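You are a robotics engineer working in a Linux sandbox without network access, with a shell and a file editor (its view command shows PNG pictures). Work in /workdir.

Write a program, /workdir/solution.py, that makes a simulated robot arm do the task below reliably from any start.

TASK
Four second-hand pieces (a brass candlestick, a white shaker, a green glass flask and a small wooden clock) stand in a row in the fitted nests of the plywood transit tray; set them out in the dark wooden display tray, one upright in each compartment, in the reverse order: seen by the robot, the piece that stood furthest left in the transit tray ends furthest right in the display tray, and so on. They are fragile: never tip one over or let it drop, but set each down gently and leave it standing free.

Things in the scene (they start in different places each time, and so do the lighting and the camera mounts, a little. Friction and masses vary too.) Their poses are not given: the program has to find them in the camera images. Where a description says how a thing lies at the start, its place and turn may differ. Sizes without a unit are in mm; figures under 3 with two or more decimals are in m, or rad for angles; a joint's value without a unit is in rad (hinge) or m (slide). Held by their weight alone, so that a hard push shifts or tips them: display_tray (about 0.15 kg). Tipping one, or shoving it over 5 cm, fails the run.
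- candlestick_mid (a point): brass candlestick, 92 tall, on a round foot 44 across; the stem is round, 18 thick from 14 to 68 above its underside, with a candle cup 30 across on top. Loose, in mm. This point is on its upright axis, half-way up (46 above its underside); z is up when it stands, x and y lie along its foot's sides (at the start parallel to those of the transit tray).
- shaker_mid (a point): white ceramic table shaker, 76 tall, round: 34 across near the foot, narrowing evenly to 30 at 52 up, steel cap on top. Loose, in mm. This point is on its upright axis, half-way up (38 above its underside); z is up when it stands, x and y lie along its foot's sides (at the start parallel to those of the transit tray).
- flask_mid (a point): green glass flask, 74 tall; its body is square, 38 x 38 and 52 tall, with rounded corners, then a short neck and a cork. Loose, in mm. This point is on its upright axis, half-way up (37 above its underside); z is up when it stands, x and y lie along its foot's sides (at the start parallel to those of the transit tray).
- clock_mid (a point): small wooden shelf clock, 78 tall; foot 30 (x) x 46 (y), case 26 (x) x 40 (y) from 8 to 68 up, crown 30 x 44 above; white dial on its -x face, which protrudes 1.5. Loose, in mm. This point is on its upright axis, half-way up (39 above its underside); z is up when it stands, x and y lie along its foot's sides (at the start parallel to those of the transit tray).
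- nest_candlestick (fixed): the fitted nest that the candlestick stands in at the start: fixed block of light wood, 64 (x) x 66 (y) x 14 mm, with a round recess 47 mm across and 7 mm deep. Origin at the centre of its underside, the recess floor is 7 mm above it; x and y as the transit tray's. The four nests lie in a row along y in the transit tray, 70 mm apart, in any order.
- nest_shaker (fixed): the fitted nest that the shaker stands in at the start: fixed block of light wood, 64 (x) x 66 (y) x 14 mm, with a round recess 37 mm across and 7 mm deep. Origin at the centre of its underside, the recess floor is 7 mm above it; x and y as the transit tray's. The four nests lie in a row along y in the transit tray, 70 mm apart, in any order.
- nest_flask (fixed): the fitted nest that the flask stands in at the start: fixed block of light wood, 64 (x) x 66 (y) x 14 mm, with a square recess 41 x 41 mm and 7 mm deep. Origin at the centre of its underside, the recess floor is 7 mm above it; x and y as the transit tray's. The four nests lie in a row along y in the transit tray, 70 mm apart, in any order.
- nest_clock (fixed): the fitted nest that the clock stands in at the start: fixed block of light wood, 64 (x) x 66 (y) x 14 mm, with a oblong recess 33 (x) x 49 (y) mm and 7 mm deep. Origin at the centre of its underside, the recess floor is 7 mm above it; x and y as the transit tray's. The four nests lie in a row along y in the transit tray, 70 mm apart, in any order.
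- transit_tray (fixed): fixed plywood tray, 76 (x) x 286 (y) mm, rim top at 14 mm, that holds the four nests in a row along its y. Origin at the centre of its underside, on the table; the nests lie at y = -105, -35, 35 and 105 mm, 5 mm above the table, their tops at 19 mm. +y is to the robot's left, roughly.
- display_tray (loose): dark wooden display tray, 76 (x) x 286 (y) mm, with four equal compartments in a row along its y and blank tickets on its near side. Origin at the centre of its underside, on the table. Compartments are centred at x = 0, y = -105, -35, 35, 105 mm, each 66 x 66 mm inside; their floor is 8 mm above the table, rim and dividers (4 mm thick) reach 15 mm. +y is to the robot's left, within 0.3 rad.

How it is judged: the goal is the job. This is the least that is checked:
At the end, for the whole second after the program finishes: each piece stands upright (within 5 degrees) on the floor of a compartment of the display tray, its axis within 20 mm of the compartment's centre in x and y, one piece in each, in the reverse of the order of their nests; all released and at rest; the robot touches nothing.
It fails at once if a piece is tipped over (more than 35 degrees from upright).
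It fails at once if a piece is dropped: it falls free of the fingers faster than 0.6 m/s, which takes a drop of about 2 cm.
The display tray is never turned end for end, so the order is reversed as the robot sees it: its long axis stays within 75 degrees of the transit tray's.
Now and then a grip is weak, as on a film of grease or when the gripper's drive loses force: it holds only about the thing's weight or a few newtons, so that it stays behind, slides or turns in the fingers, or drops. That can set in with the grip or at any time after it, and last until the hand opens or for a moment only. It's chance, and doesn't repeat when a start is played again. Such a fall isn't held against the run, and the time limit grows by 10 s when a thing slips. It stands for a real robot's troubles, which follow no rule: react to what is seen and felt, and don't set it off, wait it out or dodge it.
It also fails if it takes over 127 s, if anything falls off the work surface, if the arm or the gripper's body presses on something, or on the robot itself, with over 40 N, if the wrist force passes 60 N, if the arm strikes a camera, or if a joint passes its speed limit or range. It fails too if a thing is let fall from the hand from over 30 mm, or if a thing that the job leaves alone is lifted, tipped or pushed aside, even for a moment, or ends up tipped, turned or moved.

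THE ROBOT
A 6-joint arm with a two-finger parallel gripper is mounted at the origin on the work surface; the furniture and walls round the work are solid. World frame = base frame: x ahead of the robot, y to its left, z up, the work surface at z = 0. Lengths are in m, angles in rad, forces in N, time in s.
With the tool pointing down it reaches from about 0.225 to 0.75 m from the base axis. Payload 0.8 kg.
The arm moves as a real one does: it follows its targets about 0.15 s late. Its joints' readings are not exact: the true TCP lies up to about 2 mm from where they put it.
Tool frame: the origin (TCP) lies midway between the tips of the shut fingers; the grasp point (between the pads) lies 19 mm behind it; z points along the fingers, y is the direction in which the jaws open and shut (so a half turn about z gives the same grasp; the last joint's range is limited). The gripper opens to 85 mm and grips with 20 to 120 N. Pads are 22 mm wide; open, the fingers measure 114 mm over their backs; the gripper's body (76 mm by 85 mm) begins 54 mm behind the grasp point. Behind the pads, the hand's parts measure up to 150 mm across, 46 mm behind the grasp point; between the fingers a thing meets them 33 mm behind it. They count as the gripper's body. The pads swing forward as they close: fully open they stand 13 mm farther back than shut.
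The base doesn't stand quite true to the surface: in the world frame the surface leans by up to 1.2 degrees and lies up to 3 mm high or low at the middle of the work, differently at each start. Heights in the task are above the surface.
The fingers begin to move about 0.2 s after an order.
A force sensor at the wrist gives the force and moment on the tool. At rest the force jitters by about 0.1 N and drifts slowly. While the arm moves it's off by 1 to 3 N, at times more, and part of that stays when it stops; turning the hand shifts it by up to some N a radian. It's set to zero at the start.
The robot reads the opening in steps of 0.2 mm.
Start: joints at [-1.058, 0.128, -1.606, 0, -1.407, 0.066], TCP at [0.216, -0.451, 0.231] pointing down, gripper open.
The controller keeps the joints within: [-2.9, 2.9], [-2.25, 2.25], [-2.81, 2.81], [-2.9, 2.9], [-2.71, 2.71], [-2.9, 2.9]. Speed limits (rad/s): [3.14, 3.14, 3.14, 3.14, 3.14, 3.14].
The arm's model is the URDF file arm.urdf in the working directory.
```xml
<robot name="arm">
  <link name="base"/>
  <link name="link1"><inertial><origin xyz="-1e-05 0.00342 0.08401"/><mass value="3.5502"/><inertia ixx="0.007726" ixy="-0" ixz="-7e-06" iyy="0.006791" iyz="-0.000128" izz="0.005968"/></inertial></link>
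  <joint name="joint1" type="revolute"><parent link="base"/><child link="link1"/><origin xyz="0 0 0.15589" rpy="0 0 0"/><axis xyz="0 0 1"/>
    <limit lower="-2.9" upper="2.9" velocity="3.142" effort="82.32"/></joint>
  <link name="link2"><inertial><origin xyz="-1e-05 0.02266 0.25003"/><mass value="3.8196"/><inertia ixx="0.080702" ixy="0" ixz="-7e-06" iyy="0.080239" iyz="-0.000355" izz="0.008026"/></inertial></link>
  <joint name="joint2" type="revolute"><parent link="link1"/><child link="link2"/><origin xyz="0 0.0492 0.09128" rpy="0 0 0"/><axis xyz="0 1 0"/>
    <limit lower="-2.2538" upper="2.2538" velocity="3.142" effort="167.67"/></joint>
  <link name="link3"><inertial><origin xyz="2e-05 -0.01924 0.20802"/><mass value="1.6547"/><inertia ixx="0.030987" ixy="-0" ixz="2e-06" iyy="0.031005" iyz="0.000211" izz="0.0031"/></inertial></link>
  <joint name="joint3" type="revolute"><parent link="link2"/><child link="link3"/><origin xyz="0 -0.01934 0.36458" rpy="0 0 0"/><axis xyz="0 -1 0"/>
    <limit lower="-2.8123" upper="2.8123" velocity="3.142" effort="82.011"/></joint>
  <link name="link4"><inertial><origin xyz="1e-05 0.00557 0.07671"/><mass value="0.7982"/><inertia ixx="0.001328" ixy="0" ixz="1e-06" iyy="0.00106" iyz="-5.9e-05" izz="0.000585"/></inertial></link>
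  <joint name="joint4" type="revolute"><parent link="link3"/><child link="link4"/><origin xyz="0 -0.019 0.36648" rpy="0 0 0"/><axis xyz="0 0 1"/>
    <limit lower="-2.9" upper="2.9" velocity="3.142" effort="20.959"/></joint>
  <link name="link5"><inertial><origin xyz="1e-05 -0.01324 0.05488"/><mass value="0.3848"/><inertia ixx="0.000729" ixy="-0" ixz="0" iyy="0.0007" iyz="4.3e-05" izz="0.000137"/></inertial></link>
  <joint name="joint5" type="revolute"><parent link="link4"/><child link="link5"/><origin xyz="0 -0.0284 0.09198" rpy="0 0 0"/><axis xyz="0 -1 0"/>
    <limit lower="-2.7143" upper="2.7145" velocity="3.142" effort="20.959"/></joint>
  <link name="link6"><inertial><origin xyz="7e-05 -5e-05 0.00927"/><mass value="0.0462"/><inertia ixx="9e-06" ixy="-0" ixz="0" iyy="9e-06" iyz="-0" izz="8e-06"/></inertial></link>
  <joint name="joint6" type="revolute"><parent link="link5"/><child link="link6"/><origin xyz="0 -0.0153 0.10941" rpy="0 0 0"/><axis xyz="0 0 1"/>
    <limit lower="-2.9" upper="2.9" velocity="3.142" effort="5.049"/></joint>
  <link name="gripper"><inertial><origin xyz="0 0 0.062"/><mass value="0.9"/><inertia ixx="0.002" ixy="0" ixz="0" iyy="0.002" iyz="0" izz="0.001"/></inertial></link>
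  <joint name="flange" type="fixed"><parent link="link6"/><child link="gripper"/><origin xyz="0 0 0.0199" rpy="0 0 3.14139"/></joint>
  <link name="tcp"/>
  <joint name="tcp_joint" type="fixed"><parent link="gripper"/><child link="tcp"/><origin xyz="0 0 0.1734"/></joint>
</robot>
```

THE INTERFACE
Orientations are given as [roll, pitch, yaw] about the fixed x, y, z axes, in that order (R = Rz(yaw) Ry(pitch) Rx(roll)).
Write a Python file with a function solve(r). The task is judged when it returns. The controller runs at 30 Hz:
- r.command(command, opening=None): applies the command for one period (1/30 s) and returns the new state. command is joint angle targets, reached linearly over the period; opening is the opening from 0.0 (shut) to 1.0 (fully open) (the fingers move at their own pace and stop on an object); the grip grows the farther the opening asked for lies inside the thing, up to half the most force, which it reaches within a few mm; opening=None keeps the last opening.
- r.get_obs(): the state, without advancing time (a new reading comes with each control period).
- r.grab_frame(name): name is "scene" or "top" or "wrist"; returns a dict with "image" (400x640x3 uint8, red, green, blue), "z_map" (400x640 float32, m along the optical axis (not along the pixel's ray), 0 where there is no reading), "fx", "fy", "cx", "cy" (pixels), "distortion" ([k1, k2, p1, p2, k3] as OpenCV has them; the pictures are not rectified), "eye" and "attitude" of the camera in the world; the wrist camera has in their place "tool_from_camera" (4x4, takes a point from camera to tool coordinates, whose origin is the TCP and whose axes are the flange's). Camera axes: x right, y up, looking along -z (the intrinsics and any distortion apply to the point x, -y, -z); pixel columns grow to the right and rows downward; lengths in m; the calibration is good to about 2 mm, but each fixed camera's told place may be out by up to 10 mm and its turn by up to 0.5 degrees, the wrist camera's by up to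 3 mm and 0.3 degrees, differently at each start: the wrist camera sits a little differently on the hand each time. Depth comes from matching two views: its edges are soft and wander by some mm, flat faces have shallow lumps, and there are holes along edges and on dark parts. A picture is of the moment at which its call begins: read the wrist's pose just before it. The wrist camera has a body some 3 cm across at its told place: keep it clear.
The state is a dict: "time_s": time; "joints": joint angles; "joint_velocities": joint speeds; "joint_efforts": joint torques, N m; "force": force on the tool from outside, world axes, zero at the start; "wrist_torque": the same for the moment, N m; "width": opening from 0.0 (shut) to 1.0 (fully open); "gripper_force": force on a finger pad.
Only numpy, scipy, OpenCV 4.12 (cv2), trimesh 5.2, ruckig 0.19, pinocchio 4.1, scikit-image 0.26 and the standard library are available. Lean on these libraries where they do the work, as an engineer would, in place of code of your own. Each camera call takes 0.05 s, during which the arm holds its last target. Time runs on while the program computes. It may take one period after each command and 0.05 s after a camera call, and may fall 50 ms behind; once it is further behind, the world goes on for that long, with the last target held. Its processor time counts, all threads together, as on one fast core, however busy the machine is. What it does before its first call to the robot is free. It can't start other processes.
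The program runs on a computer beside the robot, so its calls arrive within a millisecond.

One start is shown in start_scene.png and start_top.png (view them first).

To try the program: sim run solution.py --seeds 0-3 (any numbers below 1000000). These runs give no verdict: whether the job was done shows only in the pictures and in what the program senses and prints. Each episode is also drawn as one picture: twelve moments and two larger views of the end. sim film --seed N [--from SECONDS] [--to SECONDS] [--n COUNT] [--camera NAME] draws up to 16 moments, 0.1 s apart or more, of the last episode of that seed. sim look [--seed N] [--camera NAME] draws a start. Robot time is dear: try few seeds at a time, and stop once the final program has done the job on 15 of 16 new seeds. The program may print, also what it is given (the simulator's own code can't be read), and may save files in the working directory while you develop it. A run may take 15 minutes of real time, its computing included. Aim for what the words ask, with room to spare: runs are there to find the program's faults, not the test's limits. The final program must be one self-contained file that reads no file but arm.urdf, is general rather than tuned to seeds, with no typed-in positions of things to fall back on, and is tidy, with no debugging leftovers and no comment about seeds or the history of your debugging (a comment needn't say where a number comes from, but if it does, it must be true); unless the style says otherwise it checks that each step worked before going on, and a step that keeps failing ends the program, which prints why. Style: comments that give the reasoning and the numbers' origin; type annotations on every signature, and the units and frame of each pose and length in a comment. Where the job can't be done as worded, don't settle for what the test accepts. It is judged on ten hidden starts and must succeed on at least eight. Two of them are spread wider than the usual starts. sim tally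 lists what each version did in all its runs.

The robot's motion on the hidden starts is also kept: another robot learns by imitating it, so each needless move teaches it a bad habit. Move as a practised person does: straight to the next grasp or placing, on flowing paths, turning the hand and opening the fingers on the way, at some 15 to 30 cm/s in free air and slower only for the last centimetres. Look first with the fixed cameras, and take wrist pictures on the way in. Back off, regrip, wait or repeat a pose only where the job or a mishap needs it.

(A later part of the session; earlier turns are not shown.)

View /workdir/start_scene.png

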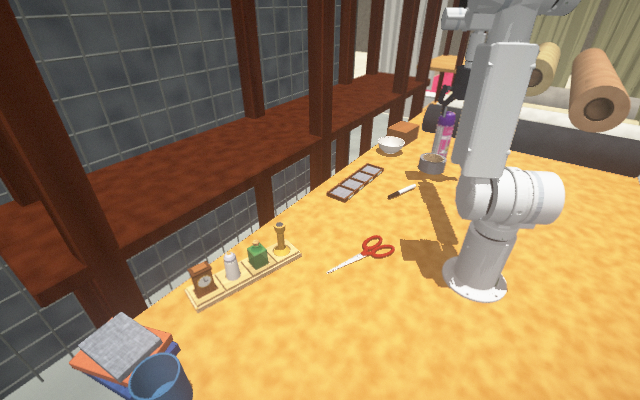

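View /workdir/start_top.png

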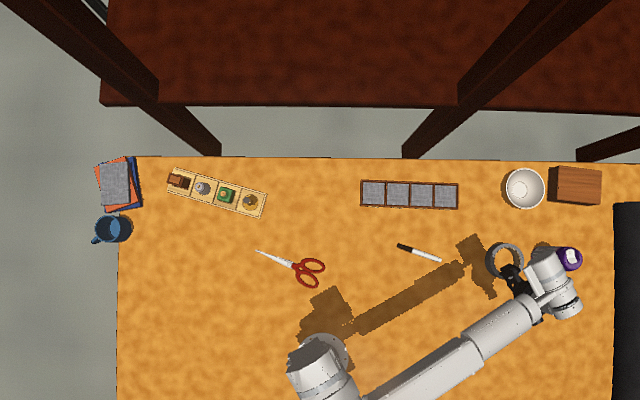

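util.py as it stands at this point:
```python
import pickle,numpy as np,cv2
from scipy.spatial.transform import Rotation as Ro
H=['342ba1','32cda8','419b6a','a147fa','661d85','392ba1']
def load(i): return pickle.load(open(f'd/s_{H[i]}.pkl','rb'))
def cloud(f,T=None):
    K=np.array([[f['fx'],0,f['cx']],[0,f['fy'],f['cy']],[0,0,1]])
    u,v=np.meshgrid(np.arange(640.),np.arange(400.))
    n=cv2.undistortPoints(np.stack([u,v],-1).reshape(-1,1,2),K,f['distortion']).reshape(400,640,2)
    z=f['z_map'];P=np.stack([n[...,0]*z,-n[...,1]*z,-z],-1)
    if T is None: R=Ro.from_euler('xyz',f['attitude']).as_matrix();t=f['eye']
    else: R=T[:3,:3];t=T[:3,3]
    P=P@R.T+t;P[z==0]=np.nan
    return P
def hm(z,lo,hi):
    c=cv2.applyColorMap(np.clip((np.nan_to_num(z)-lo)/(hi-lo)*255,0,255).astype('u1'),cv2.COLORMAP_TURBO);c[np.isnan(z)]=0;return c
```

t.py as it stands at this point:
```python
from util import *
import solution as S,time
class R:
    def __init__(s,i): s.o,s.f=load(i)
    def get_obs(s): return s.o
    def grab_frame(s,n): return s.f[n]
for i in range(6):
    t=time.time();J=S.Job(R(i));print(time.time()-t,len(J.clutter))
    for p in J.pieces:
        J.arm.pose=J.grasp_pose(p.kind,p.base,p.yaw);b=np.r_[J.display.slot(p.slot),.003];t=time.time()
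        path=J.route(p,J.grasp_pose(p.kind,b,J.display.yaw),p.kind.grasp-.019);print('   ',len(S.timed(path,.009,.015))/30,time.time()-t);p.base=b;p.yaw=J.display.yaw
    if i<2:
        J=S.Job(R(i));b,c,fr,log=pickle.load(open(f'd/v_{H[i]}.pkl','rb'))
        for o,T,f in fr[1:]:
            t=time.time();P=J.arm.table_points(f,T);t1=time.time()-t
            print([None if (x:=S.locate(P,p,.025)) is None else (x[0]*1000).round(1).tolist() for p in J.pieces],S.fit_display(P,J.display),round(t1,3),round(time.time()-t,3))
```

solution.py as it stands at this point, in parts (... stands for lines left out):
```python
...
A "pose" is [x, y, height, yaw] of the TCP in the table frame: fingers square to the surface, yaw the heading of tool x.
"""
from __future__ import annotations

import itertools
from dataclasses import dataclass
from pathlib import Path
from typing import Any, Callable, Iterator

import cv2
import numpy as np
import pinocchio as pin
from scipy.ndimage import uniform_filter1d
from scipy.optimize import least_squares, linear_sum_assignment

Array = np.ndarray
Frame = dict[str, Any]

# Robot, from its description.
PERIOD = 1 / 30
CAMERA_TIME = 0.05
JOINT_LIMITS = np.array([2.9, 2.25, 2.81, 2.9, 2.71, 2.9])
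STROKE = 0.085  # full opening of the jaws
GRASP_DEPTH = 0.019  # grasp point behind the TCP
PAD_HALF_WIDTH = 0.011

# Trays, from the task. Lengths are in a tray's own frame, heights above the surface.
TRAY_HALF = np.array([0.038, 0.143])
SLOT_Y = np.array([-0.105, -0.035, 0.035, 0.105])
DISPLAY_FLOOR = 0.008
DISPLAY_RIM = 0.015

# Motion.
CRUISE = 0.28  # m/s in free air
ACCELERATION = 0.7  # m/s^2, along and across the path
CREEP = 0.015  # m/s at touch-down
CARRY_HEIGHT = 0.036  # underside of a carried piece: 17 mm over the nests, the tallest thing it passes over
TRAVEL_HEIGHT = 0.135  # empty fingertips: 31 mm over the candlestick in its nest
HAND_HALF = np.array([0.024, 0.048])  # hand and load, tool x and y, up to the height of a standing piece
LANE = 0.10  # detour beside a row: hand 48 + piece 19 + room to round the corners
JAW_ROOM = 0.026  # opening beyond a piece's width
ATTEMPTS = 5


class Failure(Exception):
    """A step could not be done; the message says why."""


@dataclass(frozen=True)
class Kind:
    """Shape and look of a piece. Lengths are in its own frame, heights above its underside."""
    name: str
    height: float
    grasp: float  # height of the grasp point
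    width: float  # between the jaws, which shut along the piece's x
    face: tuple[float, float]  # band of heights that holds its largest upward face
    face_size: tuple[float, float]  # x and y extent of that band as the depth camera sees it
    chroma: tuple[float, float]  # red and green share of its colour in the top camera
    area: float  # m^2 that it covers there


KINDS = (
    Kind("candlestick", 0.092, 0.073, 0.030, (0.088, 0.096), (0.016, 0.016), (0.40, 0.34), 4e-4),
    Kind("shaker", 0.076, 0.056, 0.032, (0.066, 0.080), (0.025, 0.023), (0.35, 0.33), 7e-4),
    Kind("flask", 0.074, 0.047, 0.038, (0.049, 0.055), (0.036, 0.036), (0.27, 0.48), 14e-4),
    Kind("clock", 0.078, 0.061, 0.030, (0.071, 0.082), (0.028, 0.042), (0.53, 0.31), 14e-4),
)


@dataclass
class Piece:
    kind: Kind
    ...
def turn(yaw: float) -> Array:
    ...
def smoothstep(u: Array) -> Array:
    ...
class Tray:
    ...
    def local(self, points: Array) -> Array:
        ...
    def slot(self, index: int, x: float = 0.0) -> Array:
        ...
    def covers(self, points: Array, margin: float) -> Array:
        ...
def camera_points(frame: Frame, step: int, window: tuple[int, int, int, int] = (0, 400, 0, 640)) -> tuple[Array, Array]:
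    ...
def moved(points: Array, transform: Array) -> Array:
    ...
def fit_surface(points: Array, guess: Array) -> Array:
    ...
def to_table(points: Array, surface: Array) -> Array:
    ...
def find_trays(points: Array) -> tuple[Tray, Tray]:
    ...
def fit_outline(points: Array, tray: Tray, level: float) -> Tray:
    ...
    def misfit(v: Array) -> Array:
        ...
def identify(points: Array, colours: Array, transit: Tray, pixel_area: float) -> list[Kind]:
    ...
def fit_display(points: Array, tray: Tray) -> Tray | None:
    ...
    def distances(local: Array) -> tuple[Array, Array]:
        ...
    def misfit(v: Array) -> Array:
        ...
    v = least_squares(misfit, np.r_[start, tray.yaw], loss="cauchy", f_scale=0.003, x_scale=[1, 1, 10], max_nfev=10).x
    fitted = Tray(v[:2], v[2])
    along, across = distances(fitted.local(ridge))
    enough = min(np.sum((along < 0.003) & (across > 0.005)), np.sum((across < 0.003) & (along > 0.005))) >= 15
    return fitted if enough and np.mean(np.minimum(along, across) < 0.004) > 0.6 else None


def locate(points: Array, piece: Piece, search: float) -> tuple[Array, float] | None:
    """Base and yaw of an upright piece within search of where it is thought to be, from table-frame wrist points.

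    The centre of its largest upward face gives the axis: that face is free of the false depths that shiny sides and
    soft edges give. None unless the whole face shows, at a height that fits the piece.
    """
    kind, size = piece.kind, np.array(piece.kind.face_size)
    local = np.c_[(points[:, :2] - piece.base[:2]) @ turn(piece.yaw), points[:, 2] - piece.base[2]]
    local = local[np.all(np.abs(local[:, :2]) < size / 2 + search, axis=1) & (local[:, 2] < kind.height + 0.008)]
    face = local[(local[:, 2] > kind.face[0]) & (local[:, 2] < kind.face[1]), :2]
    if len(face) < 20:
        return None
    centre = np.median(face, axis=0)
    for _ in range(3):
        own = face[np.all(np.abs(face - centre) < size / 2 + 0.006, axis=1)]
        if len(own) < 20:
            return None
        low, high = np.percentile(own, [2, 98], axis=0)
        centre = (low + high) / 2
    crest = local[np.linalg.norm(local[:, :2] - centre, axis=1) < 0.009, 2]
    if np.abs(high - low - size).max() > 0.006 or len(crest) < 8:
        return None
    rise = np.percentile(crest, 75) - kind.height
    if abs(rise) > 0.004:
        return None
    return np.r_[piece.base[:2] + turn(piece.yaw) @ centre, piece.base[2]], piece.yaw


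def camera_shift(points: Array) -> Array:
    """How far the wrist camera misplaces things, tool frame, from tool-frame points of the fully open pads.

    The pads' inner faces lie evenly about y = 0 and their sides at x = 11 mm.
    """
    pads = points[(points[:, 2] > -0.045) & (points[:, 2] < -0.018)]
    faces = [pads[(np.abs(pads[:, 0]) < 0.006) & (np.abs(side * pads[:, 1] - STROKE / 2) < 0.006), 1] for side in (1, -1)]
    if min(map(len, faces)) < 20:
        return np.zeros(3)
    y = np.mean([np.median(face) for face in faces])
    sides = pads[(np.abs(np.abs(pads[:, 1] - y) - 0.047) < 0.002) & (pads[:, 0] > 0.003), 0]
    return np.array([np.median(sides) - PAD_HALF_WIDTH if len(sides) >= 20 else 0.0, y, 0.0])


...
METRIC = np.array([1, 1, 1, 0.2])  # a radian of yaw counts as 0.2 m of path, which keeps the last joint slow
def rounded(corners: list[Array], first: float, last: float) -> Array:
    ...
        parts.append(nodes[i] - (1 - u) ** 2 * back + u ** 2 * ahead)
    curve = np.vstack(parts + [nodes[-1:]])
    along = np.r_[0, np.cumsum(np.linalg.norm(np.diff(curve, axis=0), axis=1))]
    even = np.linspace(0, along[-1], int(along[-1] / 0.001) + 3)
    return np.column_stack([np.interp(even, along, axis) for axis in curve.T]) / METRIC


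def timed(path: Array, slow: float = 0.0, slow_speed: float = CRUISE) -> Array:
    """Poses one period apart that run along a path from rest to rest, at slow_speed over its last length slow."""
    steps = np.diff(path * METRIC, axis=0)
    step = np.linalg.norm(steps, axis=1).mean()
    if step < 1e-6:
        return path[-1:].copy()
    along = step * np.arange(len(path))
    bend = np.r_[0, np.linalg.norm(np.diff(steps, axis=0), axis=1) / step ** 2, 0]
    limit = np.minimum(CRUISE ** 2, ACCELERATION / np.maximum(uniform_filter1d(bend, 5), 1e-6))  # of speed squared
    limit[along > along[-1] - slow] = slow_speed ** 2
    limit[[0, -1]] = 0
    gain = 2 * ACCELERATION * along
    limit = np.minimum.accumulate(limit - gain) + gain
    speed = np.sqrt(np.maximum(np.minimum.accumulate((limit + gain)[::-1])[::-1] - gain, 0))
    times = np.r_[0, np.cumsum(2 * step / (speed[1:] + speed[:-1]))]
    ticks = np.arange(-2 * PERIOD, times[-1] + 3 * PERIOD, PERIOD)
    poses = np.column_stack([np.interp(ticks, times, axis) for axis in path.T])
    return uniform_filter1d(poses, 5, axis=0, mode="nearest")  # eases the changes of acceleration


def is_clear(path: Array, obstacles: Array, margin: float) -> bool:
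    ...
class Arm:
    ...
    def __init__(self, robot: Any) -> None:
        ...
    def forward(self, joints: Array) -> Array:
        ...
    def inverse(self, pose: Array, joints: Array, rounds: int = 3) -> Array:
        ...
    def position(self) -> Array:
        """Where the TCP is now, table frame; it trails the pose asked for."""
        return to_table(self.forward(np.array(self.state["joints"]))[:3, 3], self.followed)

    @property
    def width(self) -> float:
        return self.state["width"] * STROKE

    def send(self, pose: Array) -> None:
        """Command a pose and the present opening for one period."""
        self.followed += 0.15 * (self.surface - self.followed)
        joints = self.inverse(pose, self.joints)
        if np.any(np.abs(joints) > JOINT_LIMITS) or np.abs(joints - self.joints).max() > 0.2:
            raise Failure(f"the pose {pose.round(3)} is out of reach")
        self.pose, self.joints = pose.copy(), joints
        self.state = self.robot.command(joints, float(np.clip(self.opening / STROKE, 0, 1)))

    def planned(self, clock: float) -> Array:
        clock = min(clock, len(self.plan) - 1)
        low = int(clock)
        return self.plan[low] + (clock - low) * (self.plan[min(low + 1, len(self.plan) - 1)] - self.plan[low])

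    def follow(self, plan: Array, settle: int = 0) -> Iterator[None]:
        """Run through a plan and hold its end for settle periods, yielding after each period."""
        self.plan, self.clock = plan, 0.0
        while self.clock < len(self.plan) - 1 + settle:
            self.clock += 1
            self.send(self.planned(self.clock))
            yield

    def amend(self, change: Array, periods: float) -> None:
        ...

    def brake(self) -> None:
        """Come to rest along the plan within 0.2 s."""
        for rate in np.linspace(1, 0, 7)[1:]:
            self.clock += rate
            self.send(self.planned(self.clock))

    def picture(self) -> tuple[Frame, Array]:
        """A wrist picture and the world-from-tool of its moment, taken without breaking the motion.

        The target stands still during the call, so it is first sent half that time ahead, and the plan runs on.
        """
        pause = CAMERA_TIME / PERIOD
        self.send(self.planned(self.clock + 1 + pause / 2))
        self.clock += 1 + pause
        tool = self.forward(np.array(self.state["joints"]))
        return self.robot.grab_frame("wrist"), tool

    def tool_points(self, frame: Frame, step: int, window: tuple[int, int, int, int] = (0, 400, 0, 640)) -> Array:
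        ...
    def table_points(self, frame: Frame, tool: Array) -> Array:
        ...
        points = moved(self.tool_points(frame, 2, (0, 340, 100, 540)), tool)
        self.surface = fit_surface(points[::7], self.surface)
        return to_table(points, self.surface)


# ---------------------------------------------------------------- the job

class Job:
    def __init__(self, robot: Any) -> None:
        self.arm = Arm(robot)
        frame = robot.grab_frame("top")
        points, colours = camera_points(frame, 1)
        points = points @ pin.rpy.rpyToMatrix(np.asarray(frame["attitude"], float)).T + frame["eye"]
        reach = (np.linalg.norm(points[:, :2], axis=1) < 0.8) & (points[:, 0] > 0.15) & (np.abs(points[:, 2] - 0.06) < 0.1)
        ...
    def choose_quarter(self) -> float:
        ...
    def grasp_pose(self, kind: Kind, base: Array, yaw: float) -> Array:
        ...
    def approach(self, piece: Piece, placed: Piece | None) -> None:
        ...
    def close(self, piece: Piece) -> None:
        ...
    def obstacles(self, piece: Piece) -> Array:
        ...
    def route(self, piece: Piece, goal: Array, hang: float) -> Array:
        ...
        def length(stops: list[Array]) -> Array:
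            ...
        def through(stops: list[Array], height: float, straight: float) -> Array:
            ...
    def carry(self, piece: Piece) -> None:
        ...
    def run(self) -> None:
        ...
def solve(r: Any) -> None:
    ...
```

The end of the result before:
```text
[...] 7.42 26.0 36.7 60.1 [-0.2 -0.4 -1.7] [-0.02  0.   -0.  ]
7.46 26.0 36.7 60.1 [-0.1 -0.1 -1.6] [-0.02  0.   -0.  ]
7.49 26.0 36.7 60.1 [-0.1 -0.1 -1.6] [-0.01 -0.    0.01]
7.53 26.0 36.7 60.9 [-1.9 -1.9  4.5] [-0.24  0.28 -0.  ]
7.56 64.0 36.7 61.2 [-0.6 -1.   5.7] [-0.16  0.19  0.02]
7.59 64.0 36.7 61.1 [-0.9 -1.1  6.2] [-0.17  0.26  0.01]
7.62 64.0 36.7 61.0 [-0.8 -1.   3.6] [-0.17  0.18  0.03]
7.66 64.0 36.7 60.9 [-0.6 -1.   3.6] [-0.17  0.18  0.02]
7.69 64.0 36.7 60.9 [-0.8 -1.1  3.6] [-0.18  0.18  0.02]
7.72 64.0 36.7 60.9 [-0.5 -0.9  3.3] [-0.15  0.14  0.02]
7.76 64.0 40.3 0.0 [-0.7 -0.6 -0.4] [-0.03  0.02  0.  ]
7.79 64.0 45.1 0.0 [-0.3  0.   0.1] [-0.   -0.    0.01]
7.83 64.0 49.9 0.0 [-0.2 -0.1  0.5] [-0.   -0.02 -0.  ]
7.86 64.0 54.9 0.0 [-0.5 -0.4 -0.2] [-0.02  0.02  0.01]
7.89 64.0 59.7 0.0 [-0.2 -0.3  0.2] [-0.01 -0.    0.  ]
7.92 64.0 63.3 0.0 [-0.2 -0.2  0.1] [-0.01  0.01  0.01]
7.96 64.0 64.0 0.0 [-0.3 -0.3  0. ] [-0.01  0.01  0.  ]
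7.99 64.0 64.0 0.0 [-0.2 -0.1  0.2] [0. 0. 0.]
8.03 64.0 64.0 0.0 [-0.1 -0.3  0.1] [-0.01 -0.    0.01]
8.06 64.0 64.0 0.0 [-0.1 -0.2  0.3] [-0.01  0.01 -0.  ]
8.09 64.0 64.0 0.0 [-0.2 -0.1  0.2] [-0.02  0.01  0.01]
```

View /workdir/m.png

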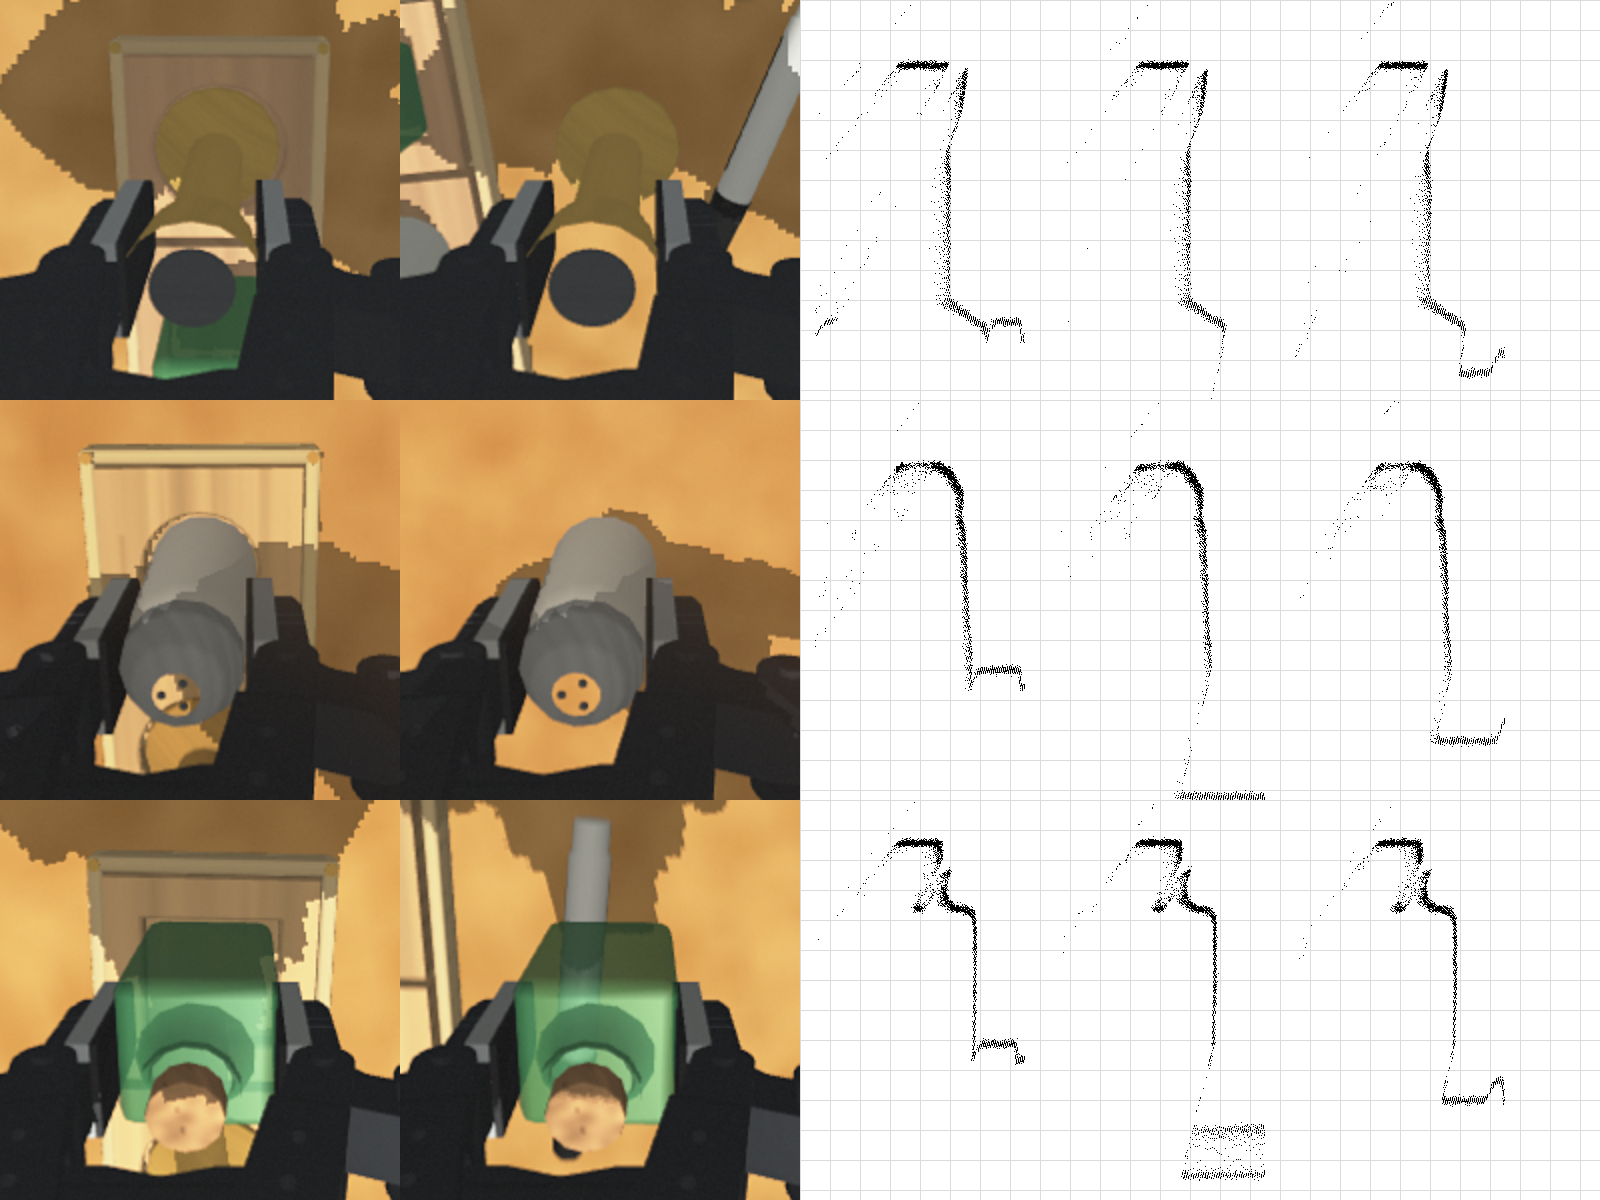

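```bash
cd /workdir; python3 - <<'E'
s=open('solution.py').read()
s=s[:s.index("class Job:")]
def rep(a,b):
    global s
    assert a in s,a
    s=s.replace(a,b)
rep("""CRUISE = 0.28  # m/s in free air
""","""CRUISE = 0.28  # m/s with the hand empty
CARRY_SPEED = 0.24  # m/s with a piece
""")
rep("CREEP = 0.015  # m/s at touch-down","CREEP = 0.012  # m/s at touch-down: the contact is stiff, and this keeps it near 10 N")
rep("SLOT_Y = np.array([-0.105, -0.035, 0.035, 0.105])\n","SLOT_Y = np.array([-0.105, -0.035, 0.035, 0.105])\nNEST_FLOOR = 0.012\n")
rep("ATTEMPTS = 5\n","""SLIP = 0.003  # a piece that has slid this far in the fingers, or
TWIST = 0.07  # turned this far (rad), is no longer held safely
FIRM = 30.0  # N on a pad: half of what a sound grip gives
ATTEMPTS = 5
""")
rep("    chroma: tuple","    side: tuple[float, float]  # band of heights over which its side is straight\n    chroma: tuple")
rep('0.073, 0.030, (0.088, 0.096), (0.016, 0.016),','0.075, 0.030, (0.088, 0.096), (0.016, 0.016), (0.022, 0.060),')
rep('(0.025, 0.023),','(0.025, 0.023), (0.016, 0.052),')
rep('(0.036, 0.036),','(0.036, 0.036), (0.014, 0.046),')
rep('(0.028, 0.042),','(0.028, 0.042), (0.016, 0.056),')
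rep("from scipy.ndimage import uniform_filter1d","from scipy.ndimage import distance_transform_edt, label, uniform_filter1d")
rep('''def locate(points: Array, piece: Piece, search: float) -> tuple[Array, float] | None:
    """Base and yaw of an''','''def locate(points: Array, piece: Piece, search: float) -> Array | None:
    """Base of an''')
rep("piece.base[2]], piece.yaw\n","piece.base[2]]\n")
rep("def camera_shift(",'''def find_stray(points: Array, piece: Piece) -> tuple[Array, float] | None:
    """Base and yaw of the standing or leaning thing nearest to a piece's last place, among table-frame points."""
    kind, cell, span = piece.kind, 0.004, 0.15
    points = points[np.all(np.abs(points[:, :2] - piece.base[:2]) < span, axis=1)
                    & (points[:, 2] > 0.045) & (points[:, 2] < 0.125)]
    cells = tuple(((points[:, :2] - piece.base[:2] + span) / cell).astype(int).T)
    counts = np.zeros((int(2 * span / cell) + 1,) * 2)
    np.add.at(counts, cells, 1)
    labels, number = label(counts >= 3)  # false depths along edges are sparser than this
    blobs = [points[labels[cells] == index + 1] for index in range(number)]
    for blob in sorted(blobs, key=lambda blob: np.linalg.norm(blob[:, :2].mean(axis=0) - piece.base[:2])):
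        floor = np.percentile(blob[:, 2], 95) - kind.height
        face = blob[blob[:, 2] - floor > kind.face[0] - 0.002]
        if len(face) < 40 or not -0.008 < floor < 0.03:
            continue
        centre, (first, second), degrees = cv2.minAreaRect(face[:, :2].astype(np.float32))
        yaw = np.radians(degrees) + (np.pi / 2 if first > second else 0)  # along the shorter side
        symmetry = {"flask": np.pi / 2, "clock": np.pi}.get(kind.name)
        change = (yaw - piece.yaw + symmetry / 2) % symmetry - symmetry / 2 if symmetry else 0.0
        return np.r_[centre, max(floor, 0.0)], piece.yaw + change
    return None


def in_hand(points: Array, kind: Kind) -> tuple[float, float] | None:
    """How far a held piece's underside hangs below the TCP, and its tilt about the jaws' axis; None if it is gone.

    The points are in the tool frame. The piece's profile shows in the gap between the fingers.
    """
    profile = points[(np.abs(points[:, 1]) < 0.005) & (np.abs(points[:, 0]) < 0.04) & (points[:, 2] > -0.056)]
    flanked = profile[(np.abs(profile[:, 0]) < 0.02) & (profile[:, 2] < 0), 2]
    if len(flanked) < 100:
        return None
    hang = np.percentile(flanked, 10) + kind.height
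    level = (hang - profile[:, 2] - kind.side[0]) / (kind.side[1] - kind.side[0])
    halves = [profile[(level > low) & (level < low + 0.5) & (profile[:, 0] > -0.005)] for low in (0, 0.5)]
    if min(map(len, halves)) < 10:
        return hang, 0.0
    slope = np.median(halves[0], axis=0) - np.median(halves[1], axis=0)
    return hang, np.arctan2(slope[0], slope[2])


def bare_spots(points: Array, colours: Array) -> Array:
    """Table-frame [x, y] where a piece could be stood on bare table, from the top camera's points and colours."""
    cell = 0.01
    chroma = (colours + 1.0) / (colours + 1.0).sum(axis=1, keepdims=True)
    level = np.abs(points[:, 2]) < 0.007
    bare = level & (np.linalg.norm(chroma - np.median(chroma[level], axis=0), axis=1) < 0.08)  # colour shows flat things
    corner = points[:, :2].min(axis=0) - cell
    cells = ((points[:, :2] - corner) / cell).astype(int)
    votes = np.zeros(cells.max(axis=0) + 2)
    np.add.at(votes, tuple(cells.T), np.where(bare, 1, -3))
    return corner + (np.argwhere(distance_transform_edt(votes > 0) * cell > 0.039) + 0.5) * cell  # foot 27 + error


def camera_shift(''')
rep('''def timed(path: Array, slow: float = 0.0, slow_speed: float = CRUISE) -> Array:
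    """Poses one period apart that run along a path from rest to rest, at slow_speed over its last length slow."""''',
'''def timed(path: Array, cruise: float, first: tuple[float, float] = (0, 0), last: tuple[float, float] = (0, 0)) -> Array:
    """Poses one period apart that run along a path from rest to rest; first and last are slow (length, speed)."""''')
rep("np.minimum(CRUISE ** 2,","np.minimum(cruise ** 2,")
rep("    limit[along > along[-1] - slow] = slow_speed ** 2\n","    limit[along < first[0]] = first[1] ** 2\n    limit[along > along[-1] - last[0]] = last[1] ** 2\n")
rep('''    def follow(self, plan: Array, settle: int = 0) -> Iterator[None]:
        """Run through a plan and hold its end for settle periods, yielding after each period."""
        self.plan, self.clock = plan, 0.0
''','''    def begin(self, plan: Array) -> None:
        self.plan, self.clock = plan, 0.0

    def steps(self, settle: int = 0) -> Iterator[None]:
        """Run through the rest of the plan and hold its end for settle periods, yielding after each period."""
''')
rep('''    def picture(self)''','''    def halt(self, pose: Array) -> None:
        """Drop the plan and stay at a pose."""
        self.begin(pose[None].copy())
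        self.send(pose)

    def picture(self)''')
rep('''    def send(self, pose''','''    @property
    def force(self) -> Array:
        return np.array(self.state["force"])

    def send(self, pose''')
rep("import Any, Callable, Iterator","import Any, Iterator")
s+='''def above(pose: Array, height: float) -> Array:
    """The same pose at another height."""
    return np.r_[pose[:2], height, pose[3]]


class Job:
    """What is known of the scene, and the steps that move a piece."""

    def __init__(self, robot: Any) -> None:
        self.arm = Arm(robot)
        frame = robot.grab_frame("top")
        points, colours = camera_points(frame, 1)
        points = points @ pin.rpy.rpyToMatrix(np.asarray(frame["attitude"], float)).T + frame["eye"]
        ahead = (np.linalg.norm(points[:, :2], axis=1) < 0.8) & (points[:, 0] > 0.15) & (np.abs(points[:, 2] - 0.06) < 0.1)
        self.arm.surface = fit_surface(points[ahead][::5], np.zeros(3))
        points, colours = to_table(points[ahead], self.arm.surface), colours[ahead]
        self.transit, self.display = find_trays(points)
        kinds = identify(points, colours, self.transit, (frame["eye"][2] / frame["fx"]) ** 2)
        self.pieces = [Piece(kind, 3 - nest, np.r_[self.transit.slot(nest), NEST_FLOOR], self.transit.yaw)
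                       for nest, kind in enumerate(kinds)]
        tall = points[(points[:, 2] > 0.024) & ~self.transit.covers(points, 0.012)]
        self.clutter = tall[np.unique(np.round(tall[:, :2] / 0.01), axis=0, return_index=True)[1]]
        self.bare = bare_spots(points, colours)
        self.anchored = False  # whether the top camera's error has been taken out
        self.quarter = self.choose_quarter()
        print([k.name for k in kinds], self.transit, self.display)  #DBG

    def choose_quarter(self) -> float:
        """Heading of tool x relative to a piece's x: a quarter turn either way sets the jaws across the row.

        The turn to the right is the nearer from the start, and is taken unless the last joint would run out.
        """
        spots = [(tray.slot(i, x), tray.yaw) for tray in (self.transit, self.display) for i in (0, 3) for x in (0, -LANE)]
        wrist = np.array([np.arctan2(xy[1], xy[0]) - yaw for xy, yaw in spots])  # last joint, less the quarter turn
        fits = wrist.max() + np.pi / 2 < JOINT_LIMITS[5] - 0.08
        return -np.pi / 2 if fits or wrist.max() < -wrist.min() else np.pi / 2

    def anchor(self, error: Array) -> None:
        """Move all that the top camera placed by its error [x, y], as the first wrist picture shows it."""
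        for placed in [self.transit.centre, self.display.centre, self.clutter, self.bare] + [p.base for p in self.pieces]:
            placed[..., :2] += error
        self.anchored = True

    def grasp_pose(self, piece: Piece) -> Array:
        return np.r_[piece.base[:2], piece.base[2] + piece.kind.grasp - GRASP_DEPTH, piece.yaw + self.quarter]

    def obstacles(self, piece: Piece) -> Array:
        """Table-frame points on top of all but this piece; the other pieces count as 38 x 44 mm boxes."""
        box = np.array([[x, y] for x in (-0.019, 0, 0.019) for y in (-0.022, 0, 0.022)])
        tops = [np.c_[other.base[:2] + box @ turn(other.yaw).T, np.full(len(box), other.base[2] + other.kind.height)]
                for other in self.pieces if other is not piece]
        return np.vstack([self.clutter, *tops])

    def head_for(self, piece: Piece | None) -> None:
        """Begin the empty hand's way up, over the pieces and down round the given one; with none, only up."""
        start = self.arm.pose
        corners = [start, above(start, max(start[2], TRAVEL_HEIGHT))]
        if piece is None:
            self.arm.begin(timed(rounded(corners, 0, 0), CRUISE))
            return
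        goal = self.grasp_pose(piece)
        top = piece.base[2] + piece.kind.height
        # Until the top camera's error is known, come in from higher up: that leaves time to steer.
        extra = 0.0 if self.anchored else 0.045
        path = rounded(corners + [above(goal, TRAVEL_HEIGHT + extra), goal], 0.105 - start[2], 0.105 + extra - goal[2])
        self.arm.begin(timed(path, CRUISE, last=(top - goal[2], 0.10)))

    def reach(self, piece: Piece, located: bool) -> bool:
        """Finish the way to a piece, steering by a wrist picture on the way in unless it is located already."""
        arm = self.arm
        arm.opening = piece.kind.width + JAW_ROOM
        top = piece.base[2] + piece.kind.height
        free_force = arm.force
        for _ in arm.steps(settle=1):
            here = arm.position
            if np.linalg.norm(here[:2] - piece.base[:2]) > 0.03 or here[2] > top + 0.01:
                free_force = arm.force
            elif np.linalg.norm(arm.force - free_force) > 8:
                arm.halt(np.r_[here + [0, 0, 0.003], arm.pose[3]])
                print(f"The fingers met something on the way to the {piece.kind.name}.")
                return False
            if located or np.linalg.norm(here[:2] - piece.base[:2]) > 0.03:
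                continue
            base = locate(arm.table_points(*arm.picture()), piece, 0.025)
            print("seen", here.round(3), None if base is None else (base - piece.base).round(4))  #DBG
            if base is not None:
                if not self.anchored:
                    self.anchor(base[:2] - piece.base[:2])
                piece.base, located = base, True
                arm.amend(self.grasp_pose(piece) - arm.plan[-1], 10)
            elif arm.pose[2] < top + 0.015:
                arm.halt(above(arm.pose, top + 0.015))
                print(f"The {piece.kind.name} is not where it was thought to be.")
                return False
        return located

    def grip(self, piece: Piece) -> bool:
        """Shut the fingers, slowly over the last millimetres, and tell whether they hold the piece firmly."""
        arm, width = self.arm, piece.kind.width
        for _ in range(30):
            pace = 0.004 if arm.opening > width + 0.008 else 0.002  # per period
            arm.opening = max(arm.opening - pace, width - 0.012)  # well inside the piece, for the full grip
            arm.send(arm.pose)
            if arm.state["gripper_force"] > FIRM and abs(arm.width - width) < 0.007:
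                return True
        print(f"No firm grip on the {piece.kind.name}: {arm.state['gripper_force']:.0f} N at {arm.width * 1000:.0f} mm.")
        return False

    def route(self, piece: Piece, goal: Array, hang: float) -> Array:
        """The shortest clear path for a piece that hangs by hang below the TCP, from the present pose to goal.

        Fragile things are carried low, so the path swings round the near side of those that stand in the way. It
        goes over them only where that side is blocked.
        """
        start = self.arm.pose
        inner = 3 if self.transit.centre[1] < self.display.centre[1] else 0
        options = [[start[:2], goal[:2]]]
        for lane in (LANE, LANE + 0.02):
            beside = [start[:2] - lane * turn(self.transit.yaw)[:, 0], self.transit.slot(inner, -lane),
                      self.display.slot(3 - inner, -lane), goal[:2] - lane * turn(self.display.yaw)[:, 0]]
            options += [[start[:2], *via, goal[:2]] for count in (1, 2) for via in itertools.combinations(beside, count)]

        def distances(stops: list[Array]) -> Array:
            return np.r_[0, np.cumsum(np.linalg.norm(np.diff(stops, axis=0), axis=1))]

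        def through(stops: list[Array], height: float, straight: float) -> Array:
            yaws = start[3] + (goal[3] - start[3]) * (distances(stops) + 1e-6) / (distances(stops)[-1] + 1e-6)
            level = [np.r_[xy, height + hang, yaw] for xy, yaw in zip(stops, yaws)]
            return rounded([start, *level, goal], straight, straight + 0.006)

        obstacles = self.obstacles(piece)
        for stops in sorted(options, key=lambda stops: distances(stops)[-1]):
            path = through(stops, max(CARRY_HEIGHT, piece.base[2] + 0.02), 0.014)
            if is_clear(path, obstacles, 0.012):
                return path
        print("over")  #DBG
        return through(options[0], 0.125, 0.095)

    def look_in_hand(self, frame: Frame, piece: Piece) -> tuple[float, float] | None:
        return in_hand(self.arm.tool_points(frame, 1, (130, 345, 255, 325)), piece.kind)

    def carry(self, piece: Piece) -> bool:
        """Lift a piece and set it down in its compartment, watching the grip. False if it ends up anywhere else."""
        arm = self.arm
        start = arm.pose
        hang = start[2] - piece.base[2]

        def goal() -> Array:  # 4 mm beyond the floor: touch, not position, ends the move
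            return np.r_[self.display.slot(piece.slot), DISPLAY_FLOOR + hang - 0.004, self.display.yaw + self.quarter]

        # The slow start lets a picture show that the piece comes along before the hand moves sideways.
        arm.begin(timed(self.route(piece, goal(), hang), CARRY_SPEED, (0.014, 0.05), (0.007, CREEP)))
        last_look, lifted, fits, tilt_at_rest = 0.0, False, 0, None
        trace = []  #DBG
        for _ in arm.steps():
            here = arm.position
            away = np.linalg.norm(here[:2] - arm.plan[-1, :2])
            gap = here[2] - hang - DISPLAY_FLOOR
            if lifted and away < 0.005 and gap < 0.012 and arm.pose[2] < here[2]:
                break
            sound = arm.state["gripper_force"] > FIRM
            if sound and (arm.clock - last_look >= 4 if lifted else here[2] > start[2] + 0.003):
                frame, tool = arm.picture()
                last_look = arm.clock
                held = self.look_in_hand(frame, piece)
                trace.append(held and (round(float(held[0] - hang) * 1000, 1), round(float(held[1]), 2)))  #DBG
                if held and tilt_at_rest is None:
                    tilt_at_rest = held[1]
                sound = held is not None and held[0] - hang < SLIP and abs(held[1]) < TWIST + 0.04 and abs(held[1] - tilt_at_rest) < TWIST
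                lifted = lifted or sound
                if sound and fits < 2 and away < 0.10 and gap > 0.02:
                    tray = fit_display(arm.table_points(frame, tool), self.display)
                    if tray:
                        self.display, fits = tray, fits + 1
                        arm.amend(goal() - arm.plan[-1], 10)
            if not sound:
                print(f"The {piece.kind.name} is slipping.")
                print(arm.state["time_s"], arm.state["gripper_force"], arm.width, here - start[:3], trace[-5:])  #DBG
                return self.rescue(piece, start, hang, lifted)
        print("carry", fits, len(trace), np.min(trace, axis=0), np.max(trace, axis=0))  #DBG
        return self.touch_down(piece, hang, DISPLAY_FLOOR)

    def touch_down(self, piece: Piece, hang: float, floor: float) -> bool:
        """Follow the plan's last descent until the piece is felt to land, then let go. True if it was felt."""
        arm = self.arm
        forces: list[float] = []
        felt = False
        for _ in arm.steps(settle=5):
            forces.append(arm.force[2])
            if len(forces) > 2 and forces[-1] - np.median(forces[-10:]) > 2.5:  # the reading jitters by under 1 N
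                felt = True
                break
        print("touch", felt, (arm.position[2] - hang - floor).round(4), np.round(forces, 1))  #DBG
        arm.opening = piece.kind.width + JAW_ROOM
        arm.halt(above(arm.pose, arm.position[2]))
        piece.base, piece.yaw = np.r_[arm.pose[:2], floor], arm.pose[3] - self.quarter
        self.let_go(piece)
        return True

    def let_go(self, piece: Piece) -> None:
        arm = self.arm
        arm.opening = piece.kind.width + JAW_ROOM
        for _ in range(45):
            if arm.width > piece.kind.width + 0.004:
                return
            arm.send(arm.pose)
        raise Failure("the fingers do not open")

    def rescue(self, piece: Piece, start: Array, hang: float, lifted: bool) -> bool:
        """Stand a slipping piece on the nearest safe place. True if that is its own compartment."""
        arm = self.arm
        lost_at = arm.position
        if lifted:
            arm.brake()
            arm.halt(arm.pose)
        else:
            arm.halt(above(start, lost_at[2]))
        held = self.look_in_hand(arm.picture()[0], piece)
        print("rescue", held, hang, arm.width, arm.state["gripper_force"])  #DBG
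        if held is None or arm.width < piece.kind.width - 0.009:
            if lifted:
                piece.base = np.r_[lost_at[:2], 0.0]
            self.let_go(piece)
            return False
        hang = held[0] + 0.02 * abs(np.sin(held[1]))  # a tilted foot reaches lower with its edge
        pose = arm.pose
        target = np.r_[self.display.slot(piece.slot), DISPLAY_FLOOR, self.display.yaw + self.quarter]
        place = np.r_[piece.base, start[3]]
        if lifted:
            nearest = self.bare[np.argsort(np.linalg.norm(self.bare - pose[:2], axis=1))[:300:5]]
            places = sorted([target] + [np.r_[xy, 0.0, pose[3]] for xy in nearest],
                            key=lambda p: np.linalg.norm(p[:2] - pose[:2]) - (0.03 if p is target else 0))
            obstacles = self.obstacles(piece)
            place = next((p for p in places if is_clear(np.linspace(pose, p, 200), obstacles, 0.008)), None)
            if place is None:
                raise Failure(f"there is no free place to stand the slipping {piece.kind.name}")
        corners = [pose]
        if np.linalg.norm(place[:2] - pose[:2]) > 0.012:
            height = max(pose[2], hang + 0.025)  # clear of nests and rims, however far it has slid
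            corners += [above(pose, height), above(place, height)]
        else:
            corners += [above(place, pose[2])]
        goal = above(place, min(place[2] + hang - 0.005, pose[2]))
        arm.begin(timed(rounded(corners + [goal], 0.002, 0.016), 0.12, last=(0.011, CREEP)))
        for _ in arm.steps():
            if np.linalg.norm(arm.position[:2] - goal[:2]) < 0.005:
                break
        self.touch_down(piece, hang, place[2])
        return place is target

    def confirm(self, piece: Piece) -> bool:
        """On the way up from a piece, check that it stands upright in its compartment."""
        arm = self.arm
        for _ in arm.steps(settle=10):
            if arm.position[2] > DISPLAY_FLOOR + piece.kind.height - 0.005:
                break
        base = locate(arm.table_points(*arm.picture()), piece, 0.015)
        print("placed", None if base is None else (self.display.local(base) - [0, SLOT_Y[piece.slot]]).round(4))  #DBG
        if base is None or np.linalg.norm(base[:2] - self.display.slot(piece.slot)) > 0.009:
            print(f"The {piece.kind.name} does not stand as it should.")
            arm.brake()
            return False
        piece.base = base
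        return True

    def search(self, piece: Piece) -> None:
        """After a mishap, rise above the piece's last place and find it again."""
        arm = self.arm
        self.let_go(piece)
        height = TRAVEL_HEIGHT + 0.015
        for back in (0.03, 0.08, -0.03):  # with the hand a little short of it, the fingers hide least
            view = np.r_[piece.base[:2] - back * turn(arm.pose[3])[:, 0], height, arm.pose[3]]
            arm.begin(timed(rounded([arm.pose, above(arm.pose, height), view], 0.11 - arm.pose[2], 0), CRUISE))
            for _ in arm.steps(settle=3):
                if arm.position[2] > 0.11:
                    arm.opening = STROKE
            points = arm.table_points(*arm.picture())
            for other in self.pieces:
                if other is not piece:
                    points = points[np.any(np.abs((points[:, :2] - other.base[:2]) @ turn(other.yaw)) > 0.026, axis=1)]
            found = find_stray(points, piece)
            print("search", found, piece.base)  #DBG
            if found:
                piece.base, piece.yaw = found
                return
        raise Failure(f"the {piece.kind.name} is not to be found standing")

    def transfer(self, piece: Piece, following: Piece | None) -> None:
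        """Move one piece. The hand is on its way to it, and is left on its way to the following one."""
        for attempt in range(ATTEMPTS):
            if attempt:
                self.search(piece)
                self.head_for(piece)
            if self.reach(piece, located=attempt > 0) and self.grip(piece) and self.carry(piece):
                self.head_for(following)
                if self.confirm(piece):
                    return
        self.let_go(piece)
        raise Failure(f"the {piece.kind.name} is not in its compartment after {ATTEMPTS} attempts")

    def run(self) -> None:
        """Work from the right: that end is nearer the start, and the wrist camera then looks over empty places."""
        self.head_for(self.pieces[0])
        for piece, following in zip(self.pieces, [*self.pieces[1:], None]):
            self.transfer(piece, following)
        for _ in self.arm.steps(settle=5):
            pass


def solve(r: Any) -> None:
    try:
        Job(r).run()
        print("All four pieces stand in the display tray.")
    except Failure as failure:
        print(f"Stopped: {failure}.")
'''
open('solution.py','w').write(s)
E
cat > t2.py <<'E'
from util import *
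import solution as S,time
class R:
    def __init__(s,i): s.o,s.f=load(i)
    def get_obs(s): return s.o
    def grab_frame(s,n): return s.f[n]
for i in range(3):
    J=S.Job(R(i));print(len(J.bare))
    log,fr=pickle.load(open(f'd/r_{H[i]}.pkl','rb'))
    t=time.time();print([np.round(J.look_in_hand(f,J.pieces[0]),4).tolist() for n,o,f in fr if n=='wrist' and o['gripper_force']>5],time.time()-t)
    P=np.array([J.arm.forward(o['joints'])[:3,3] for o,q,op in log if o['gripper_force']>30]);print(((P[:22:2]-P[0])*1000).round(1).tolist())
    if i<2:
        b,c,fr,log=pickle.load(open(f'd/v_{H[i]}.pkl','rb'))
        for k in range(4):
            o,T,f=fr[2+2*k];print(S.find_stray(J.arm.table_points(f,T),J.pieces[k]))
im=np.zeros((500,1000,3),'u1')
for p in J.bare: cv2.circle(im,(int(500-p[1]*600),int(500-p[0]*600)),2,(0,255,0),-1)
for p in J.clutter: cv2.circle(im,(int(500-p[1]*600),int(500-p[0]*600)),2,(0,0,255),-1)
cv2.imwrite('m.png',im)
E
OMP_NUM_THREADS=1 python3 t2.py
```

View /workdir/m.png

```text
['candlestick', 'flask', 'shaker', 'clock'] Tray(centre=array([ 0.4544148 , -0.26180883]), yaw=np.float64(0.12169654261913522)) Tray(centre=array([0.46333509, 0.12257342]), yaw=np.float64(-0.27937055158331814))
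1541
[[0.0532, 0.0003], [0.0533, 0.0007], [0.0533, 0.0015], [0.0533, 0.0179], [0.0533, -0.0009], [0.0533, -0.003], [0.0533, 0.0034], [0.0533, -0.0092], [0.0532, 0.0062], [0.0533, 0.0006], [0.0533, 0.0052], [0.0533, -0.0018], [0.0533, 0.0065], [0.0533, -0.0025], [0.0533, 0.0008]] 0.061480045318603516
[[0.0, 0.0, 0.0], [0.0, -0.0, 0.0], [-0.0, 0.0, 0.1], [-0.6, 0.5, 0.4], [-1.7, 1.2, 2.6], [-3.8, 0.1, 12.0], [-7.4, -1.4, 16.9], [-16.0, -2.5, 20.2], [-38.9, -4.6, 22.8], [-51.3, -5.6, 23.4], [-63.6, -4.8, 23.6]]
(array([ 0.46457505, -0.36476061,  0.01323374]), np.float64(0.12169654261913522))
(array([ 0.45555392, -0.29642019,  0.01208778]), np.float64(0.11506244914098353))
(array([ 0.44691801, -0.22816928,  0.010826  ]), np.float64(0.12169654261913522))
(array([ 0.43799174, -0.15708379,  0.01276544]), np.float64(0.11530181738871127))
['shaker', 'candlestick', 'clock', 'flask'] Tray(centre=array([0.38413437, 0.34863757]), yaw=np.float64(-0.05707884564853586)) Tray(centre=array([ 0.39076945, -0.17471957]), yaw=np.float64(0.24483613791881845))
1380
[[0.0381, 0.0367], [0.038, 0.042], [0.038, 0.0425], [0.038, 0.0359], [0.038, 0.0511], [0.038, 0.0389], [0.0381, 0.04], [0.0381, 0.0364]] 0.035392045974731445
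[[0.0, 0.0, 0.0], [0.1, 0.0, 0.2], [0.1, 0.0, 0.2], [-0.1, -0.1, 0.3], [-0.9, -0.7, 1.9], [-1.1, -2.9, 9.5], [-0.3, -5.5, 14.1], [0.3, -11.7, 18.0], [-0.4, -32.8, 21.9], [-1.1, -46.7, 23.1], [-1.5, -63.5, 23.6]]
(array([0.38370004, 0.22651421, 0.01112819]), np.float64(-0.05707884564853586))
(array([0.38811755, 0.29693091, 0.0134152 ]), np.float64(-0.05707884564853586))
(array([0.3923628 , 0.36571461, 0.01280419]), np.float64(-0.033836260597783364))
(array([0.39638537, 0.43590152, 0.01224789]), np.float64(-0.023045531334946502))
['flask', 'candlestick', 'clock', 'shaker'] Tray(centre=array([ 0.39155347, -0.30372186]), yaw=np.float64(-0.24589632662864183)) Tray(centre=array([0.46059238, 0.29487413]), yaw=np.float64(-0.224854838670918))
1206
[[0.0281, -0.0072], [0.0281, -0.0101], [0.0281, -0.0033], [0.0281, 0.0072], [0.0281, -0.0035], [0.028, -0.0117], [0.0281, -0.0004], [0.028, -0.0045], [0.0281, -0.0027], [0.0281, -0.0129], [0.0281, -0.0093], [0.0281, -0.005], [0.0281, -0.0075], [0.0281, -0.0035], [0.0281, -0.0078], [0.0281, -0.0074], [0.0281, 0.0001]] 0.06726670265197754
[[0.0, 0.0, 0.0], [0.1, -0.1, 0.1], [0.0, -0.0, 0.1], [-0.4, 0.6, 0.7], [-1.4, 1.6, 3.2], [-2.8, 1.5, 12.6], [-7.0, 2.0, 17.1], [-15.6, 4.0, 20.1], [-37.9, 9.9, 23.1], [-49.7, 13.5, 23.8], [-61.0, 18.7, 24.0]]
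```

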